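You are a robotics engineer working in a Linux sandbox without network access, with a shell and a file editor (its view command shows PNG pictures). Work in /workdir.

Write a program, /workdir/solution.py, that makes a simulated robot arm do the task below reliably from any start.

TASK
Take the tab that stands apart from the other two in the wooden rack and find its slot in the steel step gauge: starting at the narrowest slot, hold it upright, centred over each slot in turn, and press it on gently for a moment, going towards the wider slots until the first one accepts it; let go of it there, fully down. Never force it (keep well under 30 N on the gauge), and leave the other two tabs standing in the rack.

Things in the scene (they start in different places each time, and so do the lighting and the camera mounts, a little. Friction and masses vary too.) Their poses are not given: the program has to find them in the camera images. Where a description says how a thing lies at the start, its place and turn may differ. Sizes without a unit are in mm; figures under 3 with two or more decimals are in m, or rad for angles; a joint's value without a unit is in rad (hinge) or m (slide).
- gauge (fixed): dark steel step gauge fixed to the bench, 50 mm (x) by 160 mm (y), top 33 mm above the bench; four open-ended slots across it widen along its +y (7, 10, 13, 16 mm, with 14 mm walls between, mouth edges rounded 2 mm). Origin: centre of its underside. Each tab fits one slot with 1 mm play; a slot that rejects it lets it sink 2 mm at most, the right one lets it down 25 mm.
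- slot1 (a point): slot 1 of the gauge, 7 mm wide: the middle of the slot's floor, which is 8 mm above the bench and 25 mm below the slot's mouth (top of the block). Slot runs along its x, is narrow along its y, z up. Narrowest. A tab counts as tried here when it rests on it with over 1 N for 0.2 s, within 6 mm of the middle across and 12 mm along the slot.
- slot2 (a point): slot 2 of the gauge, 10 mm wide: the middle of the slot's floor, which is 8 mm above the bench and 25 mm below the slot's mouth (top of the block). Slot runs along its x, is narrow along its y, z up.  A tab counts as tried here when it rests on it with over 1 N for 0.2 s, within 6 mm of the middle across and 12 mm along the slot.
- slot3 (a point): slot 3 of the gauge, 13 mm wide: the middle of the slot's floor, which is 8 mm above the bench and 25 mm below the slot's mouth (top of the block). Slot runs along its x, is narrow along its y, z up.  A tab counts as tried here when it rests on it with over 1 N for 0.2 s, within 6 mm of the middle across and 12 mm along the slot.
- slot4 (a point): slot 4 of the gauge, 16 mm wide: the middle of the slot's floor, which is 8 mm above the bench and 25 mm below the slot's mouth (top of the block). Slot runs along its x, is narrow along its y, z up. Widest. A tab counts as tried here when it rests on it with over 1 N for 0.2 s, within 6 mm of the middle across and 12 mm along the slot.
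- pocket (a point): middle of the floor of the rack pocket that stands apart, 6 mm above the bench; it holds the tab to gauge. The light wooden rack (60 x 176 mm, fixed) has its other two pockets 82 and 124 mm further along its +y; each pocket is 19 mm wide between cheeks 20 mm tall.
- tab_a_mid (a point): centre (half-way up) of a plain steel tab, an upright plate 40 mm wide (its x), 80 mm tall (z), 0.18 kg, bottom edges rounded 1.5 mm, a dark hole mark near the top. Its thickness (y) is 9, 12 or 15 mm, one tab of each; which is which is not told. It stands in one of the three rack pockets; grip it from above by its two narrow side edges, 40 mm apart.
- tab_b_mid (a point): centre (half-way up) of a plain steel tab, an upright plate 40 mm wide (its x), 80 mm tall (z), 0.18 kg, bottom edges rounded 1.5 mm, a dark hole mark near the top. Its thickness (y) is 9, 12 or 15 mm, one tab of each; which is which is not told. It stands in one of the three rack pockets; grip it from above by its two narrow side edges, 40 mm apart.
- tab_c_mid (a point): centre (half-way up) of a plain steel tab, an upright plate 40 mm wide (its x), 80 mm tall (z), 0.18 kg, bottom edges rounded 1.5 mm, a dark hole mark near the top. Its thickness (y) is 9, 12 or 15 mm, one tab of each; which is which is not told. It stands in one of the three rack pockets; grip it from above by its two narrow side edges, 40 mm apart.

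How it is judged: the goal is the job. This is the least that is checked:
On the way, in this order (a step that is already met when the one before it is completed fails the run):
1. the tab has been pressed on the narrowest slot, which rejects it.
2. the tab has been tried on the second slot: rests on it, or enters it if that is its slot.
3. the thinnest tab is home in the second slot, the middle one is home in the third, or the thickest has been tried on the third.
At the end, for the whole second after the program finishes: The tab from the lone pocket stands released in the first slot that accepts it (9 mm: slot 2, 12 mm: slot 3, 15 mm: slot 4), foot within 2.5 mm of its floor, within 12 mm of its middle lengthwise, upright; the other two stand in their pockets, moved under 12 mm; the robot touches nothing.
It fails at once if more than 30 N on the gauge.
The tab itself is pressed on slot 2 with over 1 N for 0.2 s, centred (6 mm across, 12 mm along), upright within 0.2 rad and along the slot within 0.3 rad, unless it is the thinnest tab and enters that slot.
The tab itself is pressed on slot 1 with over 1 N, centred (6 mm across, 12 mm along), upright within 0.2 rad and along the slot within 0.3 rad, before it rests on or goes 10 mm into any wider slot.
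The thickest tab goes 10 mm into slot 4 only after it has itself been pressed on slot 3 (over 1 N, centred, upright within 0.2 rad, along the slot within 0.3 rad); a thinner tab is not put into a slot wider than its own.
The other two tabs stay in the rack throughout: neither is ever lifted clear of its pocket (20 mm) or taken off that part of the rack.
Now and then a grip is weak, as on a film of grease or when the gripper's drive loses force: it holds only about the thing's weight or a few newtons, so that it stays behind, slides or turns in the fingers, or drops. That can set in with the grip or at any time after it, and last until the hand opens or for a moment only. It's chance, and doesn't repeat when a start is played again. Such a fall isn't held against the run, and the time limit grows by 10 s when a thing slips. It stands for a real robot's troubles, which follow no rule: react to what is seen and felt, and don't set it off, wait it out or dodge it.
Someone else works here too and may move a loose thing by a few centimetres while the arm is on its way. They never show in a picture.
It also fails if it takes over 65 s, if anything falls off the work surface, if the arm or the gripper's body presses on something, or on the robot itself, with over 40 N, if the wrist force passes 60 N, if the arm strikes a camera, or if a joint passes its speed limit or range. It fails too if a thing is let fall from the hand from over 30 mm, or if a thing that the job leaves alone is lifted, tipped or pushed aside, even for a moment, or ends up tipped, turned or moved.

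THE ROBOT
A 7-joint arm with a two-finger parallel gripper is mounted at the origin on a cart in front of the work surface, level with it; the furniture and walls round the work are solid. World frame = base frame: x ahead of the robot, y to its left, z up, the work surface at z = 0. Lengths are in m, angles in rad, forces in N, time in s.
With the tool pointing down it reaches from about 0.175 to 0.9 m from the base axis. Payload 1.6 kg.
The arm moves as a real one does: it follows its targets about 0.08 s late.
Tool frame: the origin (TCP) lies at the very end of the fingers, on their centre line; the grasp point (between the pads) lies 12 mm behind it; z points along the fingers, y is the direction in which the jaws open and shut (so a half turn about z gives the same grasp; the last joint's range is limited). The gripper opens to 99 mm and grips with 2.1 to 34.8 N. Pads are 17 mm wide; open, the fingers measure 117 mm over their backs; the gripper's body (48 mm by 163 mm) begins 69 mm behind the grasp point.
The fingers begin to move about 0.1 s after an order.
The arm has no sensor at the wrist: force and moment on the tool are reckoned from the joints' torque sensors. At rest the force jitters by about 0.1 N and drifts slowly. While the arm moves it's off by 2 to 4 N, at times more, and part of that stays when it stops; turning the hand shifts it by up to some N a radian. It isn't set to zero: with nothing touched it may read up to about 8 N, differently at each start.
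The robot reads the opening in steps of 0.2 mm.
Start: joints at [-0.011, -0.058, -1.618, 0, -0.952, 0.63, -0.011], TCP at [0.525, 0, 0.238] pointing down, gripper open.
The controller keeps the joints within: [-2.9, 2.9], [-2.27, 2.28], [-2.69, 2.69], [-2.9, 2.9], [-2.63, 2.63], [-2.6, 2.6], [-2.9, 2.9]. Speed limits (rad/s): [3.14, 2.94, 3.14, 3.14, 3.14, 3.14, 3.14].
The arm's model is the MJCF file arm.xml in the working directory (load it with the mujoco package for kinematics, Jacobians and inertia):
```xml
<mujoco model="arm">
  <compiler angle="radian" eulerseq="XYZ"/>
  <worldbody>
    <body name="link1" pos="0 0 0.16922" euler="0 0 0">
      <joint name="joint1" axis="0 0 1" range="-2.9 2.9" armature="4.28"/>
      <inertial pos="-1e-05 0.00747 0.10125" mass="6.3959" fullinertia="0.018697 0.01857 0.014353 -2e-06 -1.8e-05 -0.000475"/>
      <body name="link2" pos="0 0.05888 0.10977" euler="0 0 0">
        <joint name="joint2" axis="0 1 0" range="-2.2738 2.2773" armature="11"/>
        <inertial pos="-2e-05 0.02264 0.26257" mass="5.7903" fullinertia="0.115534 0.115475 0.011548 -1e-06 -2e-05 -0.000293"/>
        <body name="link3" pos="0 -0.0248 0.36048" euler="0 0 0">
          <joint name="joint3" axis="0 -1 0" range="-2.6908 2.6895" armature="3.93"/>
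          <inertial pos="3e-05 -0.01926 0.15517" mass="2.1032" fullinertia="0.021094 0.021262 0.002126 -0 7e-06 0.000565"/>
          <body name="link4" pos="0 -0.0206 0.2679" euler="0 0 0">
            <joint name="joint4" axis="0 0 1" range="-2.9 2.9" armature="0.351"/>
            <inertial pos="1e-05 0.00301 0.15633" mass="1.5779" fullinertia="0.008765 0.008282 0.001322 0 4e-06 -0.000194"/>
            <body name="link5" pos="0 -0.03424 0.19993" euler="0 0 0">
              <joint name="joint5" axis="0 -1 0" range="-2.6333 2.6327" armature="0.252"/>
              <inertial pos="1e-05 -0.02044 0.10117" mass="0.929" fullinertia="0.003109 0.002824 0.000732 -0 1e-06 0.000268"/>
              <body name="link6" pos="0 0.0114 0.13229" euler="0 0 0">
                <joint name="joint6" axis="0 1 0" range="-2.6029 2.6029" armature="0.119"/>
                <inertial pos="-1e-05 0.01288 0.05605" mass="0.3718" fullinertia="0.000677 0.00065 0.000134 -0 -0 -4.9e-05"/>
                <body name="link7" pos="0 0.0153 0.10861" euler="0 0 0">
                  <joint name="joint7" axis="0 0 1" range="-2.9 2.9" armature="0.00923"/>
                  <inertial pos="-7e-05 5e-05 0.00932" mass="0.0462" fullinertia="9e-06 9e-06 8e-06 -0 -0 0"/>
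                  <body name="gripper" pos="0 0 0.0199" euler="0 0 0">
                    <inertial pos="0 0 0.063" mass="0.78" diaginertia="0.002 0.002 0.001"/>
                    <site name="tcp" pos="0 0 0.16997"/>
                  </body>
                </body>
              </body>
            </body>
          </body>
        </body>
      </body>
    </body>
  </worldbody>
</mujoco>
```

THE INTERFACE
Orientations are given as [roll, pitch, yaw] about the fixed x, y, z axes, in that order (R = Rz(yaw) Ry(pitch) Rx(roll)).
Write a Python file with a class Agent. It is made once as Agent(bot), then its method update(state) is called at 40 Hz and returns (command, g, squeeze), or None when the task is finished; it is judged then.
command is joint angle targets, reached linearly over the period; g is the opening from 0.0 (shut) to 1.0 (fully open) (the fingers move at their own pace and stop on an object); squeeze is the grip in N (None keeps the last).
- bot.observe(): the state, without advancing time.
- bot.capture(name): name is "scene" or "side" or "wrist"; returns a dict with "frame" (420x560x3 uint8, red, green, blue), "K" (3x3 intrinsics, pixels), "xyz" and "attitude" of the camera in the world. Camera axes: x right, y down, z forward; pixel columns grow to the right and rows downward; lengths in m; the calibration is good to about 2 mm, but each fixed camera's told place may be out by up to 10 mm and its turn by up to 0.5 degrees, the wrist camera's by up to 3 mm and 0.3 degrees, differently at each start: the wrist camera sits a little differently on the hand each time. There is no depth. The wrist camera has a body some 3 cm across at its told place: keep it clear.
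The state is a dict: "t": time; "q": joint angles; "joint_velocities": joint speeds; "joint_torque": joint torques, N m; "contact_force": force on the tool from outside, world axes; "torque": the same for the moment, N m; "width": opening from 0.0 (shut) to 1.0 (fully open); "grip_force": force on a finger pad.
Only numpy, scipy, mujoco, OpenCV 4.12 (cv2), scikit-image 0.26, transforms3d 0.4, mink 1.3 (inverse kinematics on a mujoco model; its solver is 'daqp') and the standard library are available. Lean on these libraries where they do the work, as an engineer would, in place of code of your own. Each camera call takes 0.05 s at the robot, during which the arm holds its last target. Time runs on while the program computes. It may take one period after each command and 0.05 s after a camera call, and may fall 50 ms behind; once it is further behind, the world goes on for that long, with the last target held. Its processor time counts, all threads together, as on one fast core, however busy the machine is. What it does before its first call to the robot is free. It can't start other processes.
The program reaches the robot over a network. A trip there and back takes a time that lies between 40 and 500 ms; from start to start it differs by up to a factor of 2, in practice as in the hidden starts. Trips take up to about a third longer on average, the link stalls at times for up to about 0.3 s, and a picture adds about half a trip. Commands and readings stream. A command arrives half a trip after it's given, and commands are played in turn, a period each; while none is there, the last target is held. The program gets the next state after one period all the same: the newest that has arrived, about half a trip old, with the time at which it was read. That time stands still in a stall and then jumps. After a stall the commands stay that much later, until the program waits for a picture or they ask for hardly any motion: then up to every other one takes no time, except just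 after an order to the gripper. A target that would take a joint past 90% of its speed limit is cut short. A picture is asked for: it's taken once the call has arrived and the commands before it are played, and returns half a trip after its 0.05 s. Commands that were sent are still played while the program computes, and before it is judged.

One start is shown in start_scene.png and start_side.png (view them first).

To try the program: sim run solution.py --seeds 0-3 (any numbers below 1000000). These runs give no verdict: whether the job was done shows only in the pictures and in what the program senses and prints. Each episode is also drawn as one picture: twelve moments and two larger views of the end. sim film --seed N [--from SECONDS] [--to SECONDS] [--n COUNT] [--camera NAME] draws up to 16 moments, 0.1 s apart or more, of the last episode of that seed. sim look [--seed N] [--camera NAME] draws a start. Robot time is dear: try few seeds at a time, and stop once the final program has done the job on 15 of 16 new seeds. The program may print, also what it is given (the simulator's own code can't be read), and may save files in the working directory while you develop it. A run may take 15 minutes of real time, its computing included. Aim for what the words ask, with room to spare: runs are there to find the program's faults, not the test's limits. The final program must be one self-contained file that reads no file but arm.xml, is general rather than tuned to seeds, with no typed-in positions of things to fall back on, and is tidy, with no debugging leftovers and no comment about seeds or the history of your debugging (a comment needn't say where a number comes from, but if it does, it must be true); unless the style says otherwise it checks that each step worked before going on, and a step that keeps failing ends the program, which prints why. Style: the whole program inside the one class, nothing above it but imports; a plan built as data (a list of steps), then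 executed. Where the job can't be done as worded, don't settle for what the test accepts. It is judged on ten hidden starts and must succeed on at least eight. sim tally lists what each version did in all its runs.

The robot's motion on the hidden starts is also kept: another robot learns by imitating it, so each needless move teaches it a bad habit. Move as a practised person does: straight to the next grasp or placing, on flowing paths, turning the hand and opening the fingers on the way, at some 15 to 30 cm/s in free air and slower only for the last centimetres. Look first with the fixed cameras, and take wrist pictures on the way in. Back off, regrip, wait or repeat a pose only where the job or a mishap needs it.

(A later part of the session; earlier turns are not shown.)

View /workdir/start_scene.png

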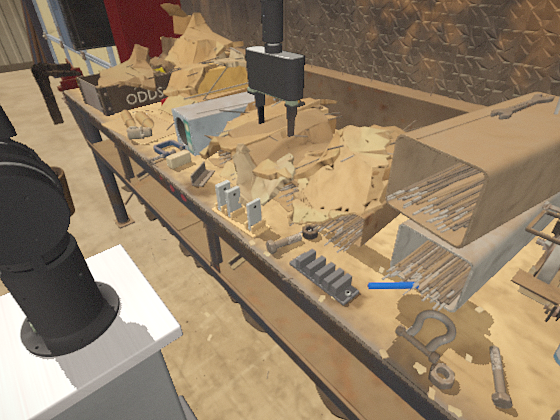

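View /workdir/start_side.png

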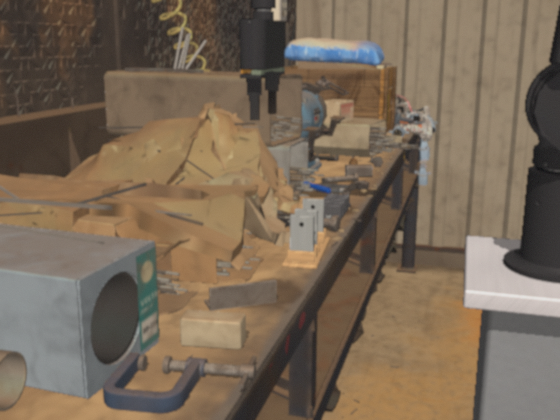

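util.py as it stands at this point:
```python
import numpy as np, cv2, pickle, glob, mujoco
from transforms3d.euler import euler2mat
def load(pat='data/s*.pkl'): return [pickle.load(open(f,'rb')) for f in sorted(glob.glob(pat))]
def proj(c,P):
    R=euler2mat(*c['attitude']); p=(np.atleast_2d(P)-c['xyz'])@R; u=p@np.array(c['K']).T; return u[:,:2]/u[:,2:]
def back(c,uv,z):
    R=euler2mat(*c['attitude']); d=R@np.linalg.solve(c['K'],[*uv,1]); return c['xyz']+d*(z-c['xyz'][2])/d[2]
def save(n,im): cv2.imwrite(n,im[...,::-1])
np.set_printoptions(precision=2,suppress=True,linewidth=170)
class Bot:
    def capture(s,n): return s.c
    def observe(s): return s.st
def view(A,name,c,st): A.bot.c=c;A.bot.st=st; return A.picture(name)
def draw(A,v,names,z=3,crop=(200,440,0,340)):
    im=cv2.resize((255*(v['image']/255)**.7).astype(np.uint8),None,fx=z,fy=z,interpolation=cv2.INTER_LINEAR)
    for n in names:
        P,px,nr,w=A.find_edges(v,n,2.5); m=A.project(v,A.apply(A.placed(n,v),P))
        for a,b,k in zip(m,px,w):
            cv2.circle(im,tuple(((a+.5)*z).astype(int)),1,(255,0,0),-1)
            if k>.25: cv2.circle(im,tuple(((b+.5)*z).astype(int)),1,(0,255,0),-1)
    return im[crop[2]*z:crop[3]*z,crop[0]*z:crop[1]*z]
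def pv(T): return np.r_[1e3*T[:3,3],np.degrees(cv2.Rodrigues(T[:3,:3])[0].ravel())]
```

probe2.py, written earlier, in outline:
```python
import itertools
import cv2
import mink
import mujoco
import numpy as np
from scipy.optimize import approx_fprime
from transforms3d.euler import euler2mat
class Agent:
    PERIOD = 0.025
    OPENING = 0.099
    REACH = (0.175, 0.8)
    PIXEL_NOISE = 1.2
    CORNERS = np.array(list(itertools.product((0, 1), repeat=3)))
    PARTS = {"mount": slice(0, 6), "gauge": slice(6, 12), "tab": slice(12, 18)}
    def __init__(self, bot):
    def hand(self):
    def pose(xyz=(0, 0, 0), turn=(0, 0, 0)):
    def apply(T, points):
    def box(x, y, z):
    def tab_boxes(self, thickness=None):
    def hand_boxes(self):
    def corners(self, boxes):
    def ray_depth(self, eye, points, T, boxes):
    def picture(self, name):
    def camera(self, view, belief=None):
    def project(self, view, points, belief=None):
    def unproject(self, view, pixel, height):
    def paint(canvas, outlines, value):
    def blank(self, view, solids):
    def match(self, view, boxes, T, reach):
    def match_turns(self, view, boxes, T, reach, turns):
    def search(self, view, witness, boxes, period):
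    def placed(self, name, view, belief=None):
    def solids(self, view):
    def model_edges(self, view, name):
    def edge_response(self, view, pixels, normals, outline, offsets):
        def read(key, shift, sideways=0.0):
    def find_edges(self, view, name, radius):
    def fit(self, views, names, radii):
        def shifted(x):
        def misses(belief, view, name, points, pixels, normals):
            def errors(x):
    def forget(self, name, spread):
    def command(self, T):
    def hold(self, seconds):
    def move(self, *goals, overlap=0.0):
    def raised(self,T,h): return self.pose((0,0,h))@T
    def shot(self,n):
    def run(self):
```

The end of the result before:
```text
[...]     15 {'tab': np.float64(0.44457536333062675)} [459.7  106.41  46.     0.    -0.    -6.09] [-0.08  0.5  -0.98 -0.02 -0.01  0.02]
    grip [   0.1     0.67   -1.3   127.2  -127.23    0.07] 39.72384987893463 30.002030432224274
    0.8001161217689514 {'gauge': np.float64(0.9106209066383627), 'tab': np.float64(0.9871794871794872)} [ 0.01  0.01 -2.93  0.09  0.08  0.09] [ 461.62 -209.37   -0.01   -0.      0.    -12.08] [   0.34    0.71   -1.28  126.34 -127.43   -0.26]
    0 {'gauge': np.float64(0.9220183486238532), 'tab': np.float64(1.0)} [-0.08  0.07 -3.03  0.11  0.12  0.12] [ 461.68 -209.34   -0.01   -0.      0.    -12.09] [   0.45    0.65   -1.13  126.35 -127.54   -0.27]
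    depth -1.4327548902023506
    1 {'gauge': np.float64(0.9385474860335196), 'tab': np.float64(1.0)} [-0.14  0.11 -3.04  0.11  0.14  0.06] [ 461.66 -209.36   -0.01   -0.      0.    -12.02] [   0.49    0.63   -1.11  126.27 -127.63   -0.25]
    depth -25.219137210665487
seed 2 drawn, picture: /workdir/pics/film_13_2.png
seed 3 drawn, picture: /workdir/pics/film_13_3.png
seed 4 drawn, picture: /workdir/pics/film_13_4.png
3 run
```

```bash
cd /workdir; cat > v.py <<'E'
from util import *
import probe2
D=load('data/q*');ims=[]
for rec,log,th,rack in D:
    A=probe2.Agent(None);A.thickness=th;A.rack=rack;row=[]
    for k in (4,5,-2):
        n,v,b,held,st=rec[k];A.belief=rec[k+1][2];A.held=True
        row.append(draw(A,v,['gauge','tab'],2,(230,480,0,370)))
    ims.append(np.hstack(row))
save('pics/a.png',np.vstack(ims))
rec,log,th,rack=D[1]
for st,T,H in log[60::3]:
    if st['t']<11 or st['t']>14.5 and (st['t']<15.5 or st['t']>18.5): print(round(st['t'],2),1e3*T[:3,3],1e3*(H-T)[:3,3],st['contact_force'],round(st['width']*99,1),round(st['grip_force'],1))
E
python v.py
```

View /workdir/pics/a.png

```text
2.58 [452.06  86.29 104.47] [-1.19 -1.28  5.72] [-0.94 -0.8   0.97] 65.0 0.0
2.66 [453.79  88.02  95.76] [-2.48 -2.9  14.33] [-2.08 -1.22  0.9 ] 65.0 0.0
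2.73 [455.5   89.74  82.84] [-2.68 -3.96 25.59] [-1.21 -1.65  0.82] 65.0 0.0
2.8 [456.52  90.75  68.86] [-1.64 -3.43 33.46] [-0.85 -2.37  3.29] 65.0 0.0
2.88 [456.71  90.94  57.17] [-0.11 -1.74 33.63] [-0.26 -1.61  3.52] 65.0 0.0
2.95 [456.71  90.94  48.56] [ 0.12 -0.43 26.79] [-0.05  0.55  0.83] 65.0 0.0
3.02 [456.71  90.94  44.48] [-1.29 -0.18 15.66] [ 1.3   0.11 -0.22] 65.0 0.0
3.1 [456.71  90.94  44.  ] [-2.5  -0.37  4.83] [-0.03 -1.29  1.28] 65.0 0.0
3.17 [456.71  90.94  44.  ] [-2.57 -0.39 -1.19] [ 0.51 -0.33  1.22] 65.0 0.0
3.25 [456.71  90.94  44.  ] [-1.77 -0.25 -2.13] [-0.22 -1.6   1.41] 65.0 0.0
3.33 [456.71  90.94  44.  ] [-0.66 -0.03 -0.79] [-1.59 -1.21  0.34] 63.0 0.0
3.41 [456.71  90.94  44.  ] [0.19 0.13 0.44] [-1.85 -1.18 -0.65] 48.4 0.0
3.48 [456.71  90.94  44.  ] [0.57 0.19 0.86] [-1.83 -1.26 -2.82] 39.7 30.0
3.55 [456.71  90.94  44.  ] [0.59 0.2  0.89] [-1.46 -1.13 -2.41] 39.7 30.0
3.62 [456.71  90.94  44.  ] [0.58 0.19 0.88] [-1.73 -1.17 -2.91] 39.7 30.0
3.7 [456.71  90.94  44.  ] [0.58 0.21 0.88] [-1.94 -1.26 -2.93] 39.7 30.0
3.77 [456.71  90.94  44.  ] [0.6  0.2  0.88] [-1.77 -0.99 -2.83] 39.7 30.0
3.85 [456.71  90.94  44.32] [0.57 0.21 0.54] [-1.94 -0.94 -2.82] 39.7 30.0
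3.92 [456.71  90.94  47.91] [ 0.59  0.21 -3.03] [-1.81 -0.86 -2.81] 39.7 30.0
4.01 [456.71  90.94  56.01] [  0.57   0.2  -11.12] [-1.59 -0.82 -3.  ] 39.7 30.0
4.08 [456.7   90.73  66.47] [ -0.25   0.25 -20.64] [-2.22 -0.62 -2.53] 39.7 30.0
4.16 [456.61  89.3   75.74] [ -1.57   1.44 -24.21] [ 0.32  0.08 -4.28] 39.7 30.0
4.22 [456.39  85.72  80.96] [ -0.97   5.06 -20.49] [-1.72 -0.72 -3.75] 39.7 30.0
4.3 [456.    79.34  81.99] [ 1.16 11.12 -9.61] [-0.73  0.4  -2.92] 39.7 30.0
4.38 [455.42  69.78  81.99] [ 3.3  18.56 -0.38] [-1.22  0.04 -1.02] 39.7 30.0
4.45 [454.63  56.89  81.99] [ 4.25 26.4   3.16] [-1.17  2.03 -0.59] 39.7 30.0
4.53 [453.64  40.72  81.98] [ 3.66 34.12  2.29] [ 0.44  1.6  -0.82] 39.7 30.0
4.61 [452.47  21.52  81.97] [ 2.15 39.98  0.05] [ 0.21  3.52 -1.5 ] 39.7 30.0
4.67 [451.13  -0.34  81.97] [ 2.09 48.53 -0.76] [-1.42  2.   -3.23] 39.7 30.0
4.76 [449.66 -24.34  81.96] [ 2.44 52.55 -0.68] [-1.82  2.67 -2.88] 39.7 30.0
4.83 [448.1  -49.89  81.95] [ 3.02 59.59 -0.4 ] [-1.61  3.46 -1.32] 39.7 30.0
4.9 [446.49 -76.32  81.94] [ 3.3  62.92 -0.15] [-0.59  2.05 -3.36] 39.7 30.0
4.97 [ 444.86 -102.94   81.93] [ 3.32 64.58 -0.03] [-1.84  2.8  -2.41] 39.7 30.0
5.06 [ 443.26 -129.04   81.93] [ 2.37 61.66 -0.22] [ 1.19  1.55 -1.86] 39.7 30.0
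5.12 [ 441.74 -153.93   81.92] [ 2.26 62.86 -0.21] [ 0.07  1.24 -2.5 ] 39.7 30.0
5.21 [ 440.33 -176.98   81.91] [ 1.94 56.47 -0.12] [-0.92  1.79 -2.64] 39.7 30.0
5.28 [ 439.07 -197.62   81.9 ] [ 1.76 54.36 -0.17] [-1.26  1.53 -2.52] 39.7 30.0
5.35 [ 437.98 -215.42   81.9 ] [ 1.26 48.12 -0.33] [-0.18  0.77 -2.98] 39.7 30.0
5.43 [ 437.09 -230.04   81.89] [ 0.55 38.58 -0.54] [ 0.4   1.55 -2.18] 39.7 30.0
5.51 [ 436.4  -241.33   81.89] [-0.02 30.96 -0.76] [ 0.41  2.   -3.9 ] 39.7 30.0
5.58 [ 435.91 -249.34   81.89] [-0.49 24.77 -0.96] [ 0.8   1.79 -1.73] 39.7 30.0
5.65 [ 435.61 -254.32   81.89] [-1.03 16.87 -1.12] [ 0.82  1.65 -2.81] 39.7 30.0
5.72 [ 435.46 -256.77   81.89] [-1.23  9.96 -1.12] [ 1.14  0.73 -0.98] 39.7 30.0
5.8 [ 435.41 -257.49   81.89] [-0.99  4.7  -0.9 ] [ 1.1   0.27 -2.07] 39.7 30.0
5.88 [ 435.41 -257.5    81.85] [-0.32  0.43 -0.12] [-0.13  1.13 -4.06] 39.7 30.0
6.17 [ 435.3  -257.03   80.47] [-0.12 -0.09  1.33] [-0.33  2.32 -3.22] 39.7 30.0
6.25 [ 435.06 -255.99   77.4 ] [ 0.22 -1.19  4.47] [-0.31  1.99 -2.88] 39.7 30.0
6.32 [ 434.89 -255.22   75.13] [ 0.58 -2.    6.68] [-0.04  2.23 -2.59] 39.7 30.0
6.39 [ 434.86 -255.11   74.81] [ 1.18 -2.05  5.58] [-0.29  1.61 -1.5 ] 39.7 30.0
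6.47 [ 434.86 -255.11   74.81] [ 0.62 -0.96  2.34] [ 0.76  0.58 -0.38] 39.7 30.0
6.54 [ 434.86 -255.11   74.81] [-0.54  0.16 -0.21] [-0.11  0.64  0.28] 39.7 30.0
6.62 [ 434.86 -255.11   74.68] [-0.66  0.28 -0.59] [0.35 1.   1.24] 39.7 30.0
6.7 [ 434.86 -255.11   74.31] [-0.44  0.17 -0.16] [-0.12  1.09  1.21] 39.7 30.0
6.78 [ 434.86 -255.11   73.93] [-0.4   0.19  0.27] [-0.27  1.03  1.28] 39.7 30.0
6.84 [ 434.86 -255.11   73.56] [-0.17  0.1   0.67] [-1.1   1.15  0.57] 39.7 30.0
6.92 [ 434.86 -255.11   73.18] [ 0.08 -0.05  1.07] [-1.12  1.28  0.29] 39.7 30.0
6.99 [ 434.86 -255.11   72.81] [ 0.32 -0.17  1.43] [-1.27  0.75  0.29] 39.7 30.0
7.07 [ 434.86 -255.11   72.43] [ 0.47 -0.25  1.6 ] [-1.34  0.3   0.61] 39.7 30.0
7.14 [ 434.86 -255.11   72.06] [ 0.41 -0.22  1.47] [-1.25 -0.09 -0.07] 39.7 30.0
7.22 [ 434.86 -255.11   71.68] [ 0.23 -0.12  1.24] [ 0.01  0.31 -0.12] 39.7 30.0
7.3 [ 434.86 -255.11   71.31] [ 0.1  -0.03  1.02] [-0.65 -0.27 -0.38] 39.7 30.0
7.38 [ 434.86 -255.11   70.93] [ 0.06 -0.02  0.94] [-0.82 -0.49 -0.25] 39.7 30.0
7.44 [ 434.86 -255.11   70.56] [ 0.07 -0.03  1.06] [-2.05 -0.39  4.23] 39.7 30.0
7.52 [ 434.86 -255.11   70.18] [ 0.11 -0.04  1.43] [-2.17 -0.32  4.69] 39.7 30.0
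7.59 [ 434.86 -255.11   69.81] [ 0.39 -0.23  1.76] [-1.85 -0.98  6.7 ] 39.7 30.0
7.67 [ 434.86 -255.11   69.56] [ 0.73 -0.46  1.91] [-2.03 -0.78  9.84] 39.7 30.0
7.74 [ 434.86 -255.11   69.56] [ 0.8  -0.52  1.88] [-2.75 -0.39 13.37] 39.7 30.0
7.82 [ 434.86 -255.11   69.56] [ 0.8  -0.56  1.88] [-3.   -0.1  14.53] 39.7 30.0
7.89 [ 434.86 -255.11   69.56] [ 0.78 -0.54  1.87] [-3.08 -0.06 14.41] 39.7 30.0
7.97 [ 434.86 -255.11   69.56] [ 0.78 -0.54  1.87] [-2.98 -0.08 14.48] 39.7 30.0
8.04 [ 434.86 -255.11   69.56] [ 0.79 -0.54  1.87] [-3.04 -0.06 14.52] 39.7 30.0
8.12 [ 434.86 -255.11   69.56] [ 0.78 -0.53  1.86] [-3.04 -0.14 14.48] 39.7 30.0
8.37 [ 434.86 -255.11   69.78] [ 0.78 -0.53  1.64] [-3.08 -0.16 14.44] 39.7 30.0
8.44 [ 434.86 -255.11   71.6 ] [ 0.82 -0.55 -0.15] [-3.04 -0.08 14.43] 39.7 30.0
8.52 [ 434.83 -254.23   73.89] [ 0.82 -1.42 -2.46] [-3.06 -0.1  14.39] 39.7 30.0
8.59 [ 434.69 -249.77   74.61] [ 1.   -5.89 -3.09] [-0.9   0.13  3.99] 39.7 30.0
8.68 [ 434.45 -242.61   74.67] [  0.72 -12.29  -2.45] [-0.32 -0.16 -1.43] 39.7 30.0
8.74 [ 434.24 -236.07   74.73] [  0.73 -16.28  -1.39] [-1.41  0.42 -1.78] 39.7 30.0
8.82 [ 434.14 -232.95   74.75] [  0.62 -13.25  -0.8 ] [ 0.23 -1.94 -2.84] 39.7 30.0
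8.89 [ 434.13 -232.68   74.76] [ 0.1  -5.68 -0.58] [-0.24 -0.81 -2.19] 39.7 30.0
8.97 [ 434.13 -232.68   74.76] [-0.14 -0.08 -0.05] [ 0.8   0.04 -2.8 ] 39.7 30.0
9.04 [ 434.13 -232.68   74.76] [0.23 1.18 0.57] [ 0.58 -0.76 -2.7 ] 39.7 30.0
9.12 [ 434.13 -232.68   74.51] [0.18 0.89 0.62] [ 0.25 -0.48 -2.63] 39.7 30.0
9.2 [ 434.13 -232.68   74.13] [0.03 0.71 0.49] [-0.55 -0.53 -2.31] 39.7 30.0
9.28 [ 434.13 -232.68   73.76] [-0.12  0.54  0.51] [-0.78 -0.76 -1.87] 39.7 30.0
9.34 [ 434.13 -232.68   73.38] [-0.19  0.39  0.64] [-1.12 -0.08 -2.07] 39.7 30.0
9.43 [ 434.13 -232.68   73.01] [-0.18  0.25  0.78] [-0.98 -0.12 -2.02] 39.7 30.0
9.49 [ 434.13 -232.68   72.63] [-0.01  0.06  1.02] [-0.99  0.02 -1.55] 39.7 30.0
9.57 [ 434.13 -232.68   72.26] [ 0.23 -0.13  1.21] [-0.39  0.07 -1.4 ] 39.7 30.0
9.65 [ 434.13 -232.68   71.88] [ 0.28 -0.17  1.22] [-0.62  0.24 -1.62] 39.7 30.0
9.72 [ 434.13 -232.68   71.51] [ 0.16 -0.1   1.15] [-0.52  0.07 -0.75] 39.7 30.0
9.8 [ 434.13 -232.68   71.13] [ 0.06 -0.03  0.98] [-0.33  0.15 -0.75] 39.7 30.0
9.87 [ 434.13 -232.68   70.76] [ 0.02 -0.04  0.97] [-0.53  0.25 -1.11] 39.7 30.0
9.94 [ 434.13 -232.68   70.38] [ 0.02 -0.02  0.95] [-0.42  0.18 -0.04] 39.7 30.0
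10.03 [ 434.13 -232.68   70.01] [ 0.11 -0.19  0.97] [-0.31  0.31  0.8 ] 39.7 30.0
10.1 [ 434.13 -232.68   69.63] [ 0.28 -0.4   1.14] [-0.31  0.25  0.86] 39.7 30.0
10.18 [ 434.13 -232.68   69.26] [ 0.38 -0.53  1.33] [-0.91 -0.06  5.29] 39.7 30.0
10.24 [ 434.13 -232.68   69.26] [ 0.39 -0.54  1.3 ] [-1.33 -0.1   7.2 ] 39.7 30.0
10.32 [ 434.13 -232.68   69.26] [ 0.43 -0.56  1.27] [-2.12  0.21 10.03] 39.7 30.0
10.39 [ 434.13 -232.68   69.26] [ 0.42 -0.56  1.26] [-2.24  0.12 10.43] 39.7 30.0
10.47 [ 434.13 -232.68   69.26] [ 0.41 -0.56  1.25] [-2.29  0.15 10.41] 39.7 30.0
10.54 [ 434.13 -232.68   69.26] [ 0.42 -0.56  1.26] [-2.25  0.18 10.52] 39.7 30.0
10.62 [ 434.13 -232.68   69.26] [ 0.42 -0.56  1.25] [-2.35  0.13 10.42] 39.7 30.0
10.7 [ 434.13 -232.68   69.29] [ 0.41 -0.57  1.22] [-2.24  0.13 10.44] 39.7 30.0
10.94 [ 434.13 -232.68   70.52] [ 0.42 -0.55 -0.01] [-2.24  0.11 10.45] 39.7 30.0
14.54 [ 433.17 -207.2    60.14] [ 0.02 -0.05  0.93] [-1.01  0.14 -0.95] 39.7 30.0
14.62 [ 433.17 -207.2    59.76] [ 0.01 -0.04  0.88] [-1.68 -0.25 -1.46] 39.7 30.0
14.7 [ 433.17 -207.2    59.39] [ 0.01 -0.04  0.87] [-1.91  0.56 -1.36] 39.7 30.0
14.77 [ 433.17 -207.2    59.01] [ 0.01 -0.04  0.91] [-2.22  0.09 -1.62] 39.7 30.0
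14.84 [ 433.17 -207.2    58.64] [ 0.02 -0.06  0.92] [-1.72 -0.53 -1.35] 39.7 30.0
14.92 [ 433.17 -207.2    58.26] [-0.01 -0.06  0.91] [-1.86 -0.53 -1.3 ] 39.7 30.0
14.99 [ 433.17 -207.2    57.89] [-0.   -0.06  0.9 ] [-2.06 -0.48 -1.39] 39.7 30.0
15.07 [ 433.17 -207.2    57.51] [ 0.01 -0.04  0.89] [-2.28 -1.49 -1.42] 39.7 30.0
15.14 [ 433.17 -207.2    57.14] [-0.02 -0.06  0.91] [-1.83 -1.41 -1.09] 39.7 30.0
15.22 [ 433.17 -207.2    56.76] [-0.01 -0.04  0.91] [-1.42 -1.53 -0.52] 39.7 30.0
15.29 [ 433.17 -207.2    56.39] [-0.02 -0.03  0.91] [-1.32 -1.17 -0.34] 39.7 30.0
15.38 [ 433.17 -207.2    56.01] [-0.01 -0.04  0.86] [-1.01 -1.32 -0.3 ] 39.7 30.0
15.45 [ 433.17 -207.2    55.64] [-0.02 -0.04  0.87] [-0.75 -2.1  -0.72] 39.7 30.0
18.53 [ 433.17 -207.2    45.76] [-0.05  0.41 -0.15] [ 0.6  -0.76  1.68] 59.7 0.0
18.61 [ 433.17 -207.2    45.81] [-0.02  0.39 -0.21] [ 0.6  -0.49  1.77] 59.9 0.0
18.69 [ 433.17 -207.2    47.98] [ 0.01  0.37 -2.39] [ 0.54 -0.27  1.61] 59.9 0.0
18.77 [ 433.17 -207.2    55.25] [ 0.01  0.38 -9.66] [ 0.5  -0.25  1.69] 60.1 0.0
18.84 [ 433.17 -207.2    67.25] [ -0.16   0.4  -21.26] [0.79 0.37 0.98] 60.1 0.0
18.91 [ 433.17 -207.2    81.35] [ -1.5    0.99 -32.15] [ 0.75 -0.84 -0.79] 60.1 0.0
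18.99 [ 433.17 -207.2    94.07] [ -1.92   1.13 -33.88] [-0.94  0.23 -3.97] 60.1 0.0
19.06 [ 433.17 -207.2   102.46] [ -0.83   0.53 -28.85] [-0.38 -0.24 -1.52] 60.1 0.0
19.13 [ 433.17 -207.2   105.59] [  0.91  -0.42 -15.8 ] [-1.34  0.12 -0.72] 60.1 0.0
```

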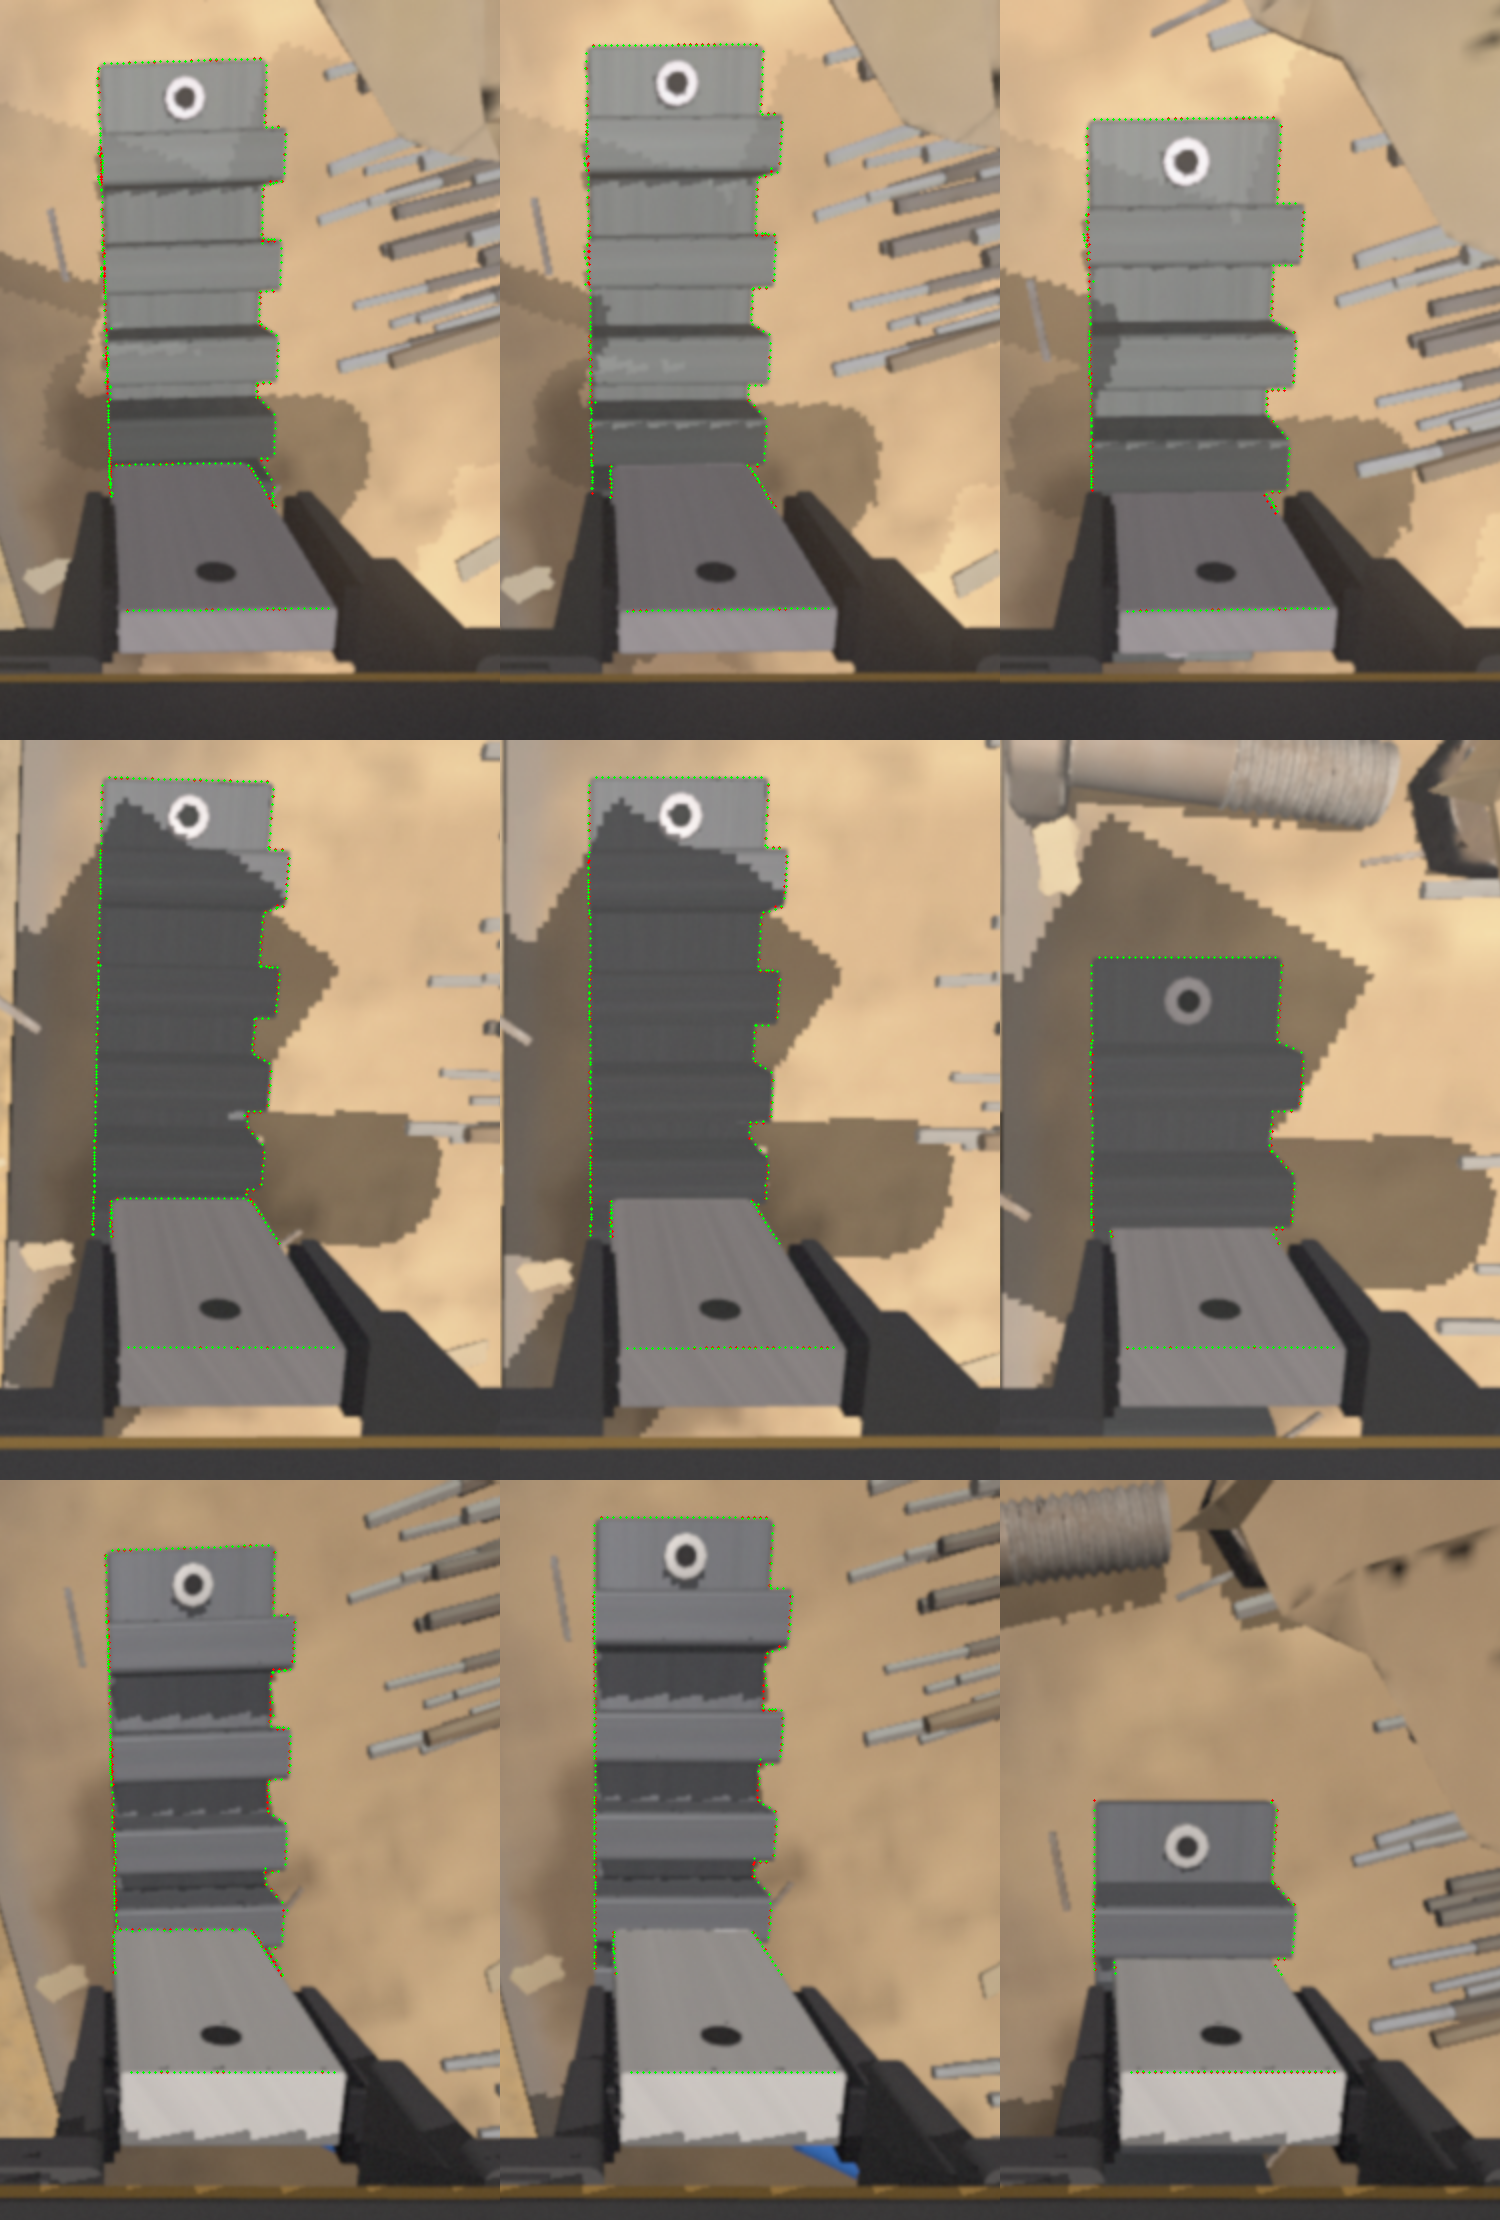

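```bash
cd /workdir; cat > v.py <<'E'
from util import *
import probe2
from scipy.optimize import least_squares
for rec,log,th,rack in load('data/q*'):
    A=probe2.Agent(None);A.thickness=th;A.held=True;A.belief=rec[5][2];v=rec[4][1]
    g=v['image'].mean(2)[270:305,315:365]; m=g<.55*np.median(g); y,x=np.nonzero(m); c=np.array([x.mean()+315,y.mean()+270])
    r=least_squares(lambda p:A.project(v,A.apply(A.placed('tab',v),np.array([p[0],th/2,p[1]])/1e3))-c,[0,25]);print(r.x,np.ptp(x),g.min()/np.median(g))
    print([np.round(A.project(v,A.apply(v['hand'],np.array([-.024,0,z]))),0) for z in(-.081,-.085,-.089)], np.argmax(v['image'][300:,340].mean(1)<30)+300)
E
python v.py
```

```text
[ 0.19 25.89] 19 0.29825103
[array([379., 322.]), array([384., 332.]), array([390., 344.])] 342
[ 0.41 25.93] 19 0.25703278
[array([383., 327.]), array([388., 338.]), array([394., 350.])] 300
[ 0.26 25.96] 20 0.14041471
[array([382., 322.]), array([388., 333.]), array([393., 345.])] 359
```

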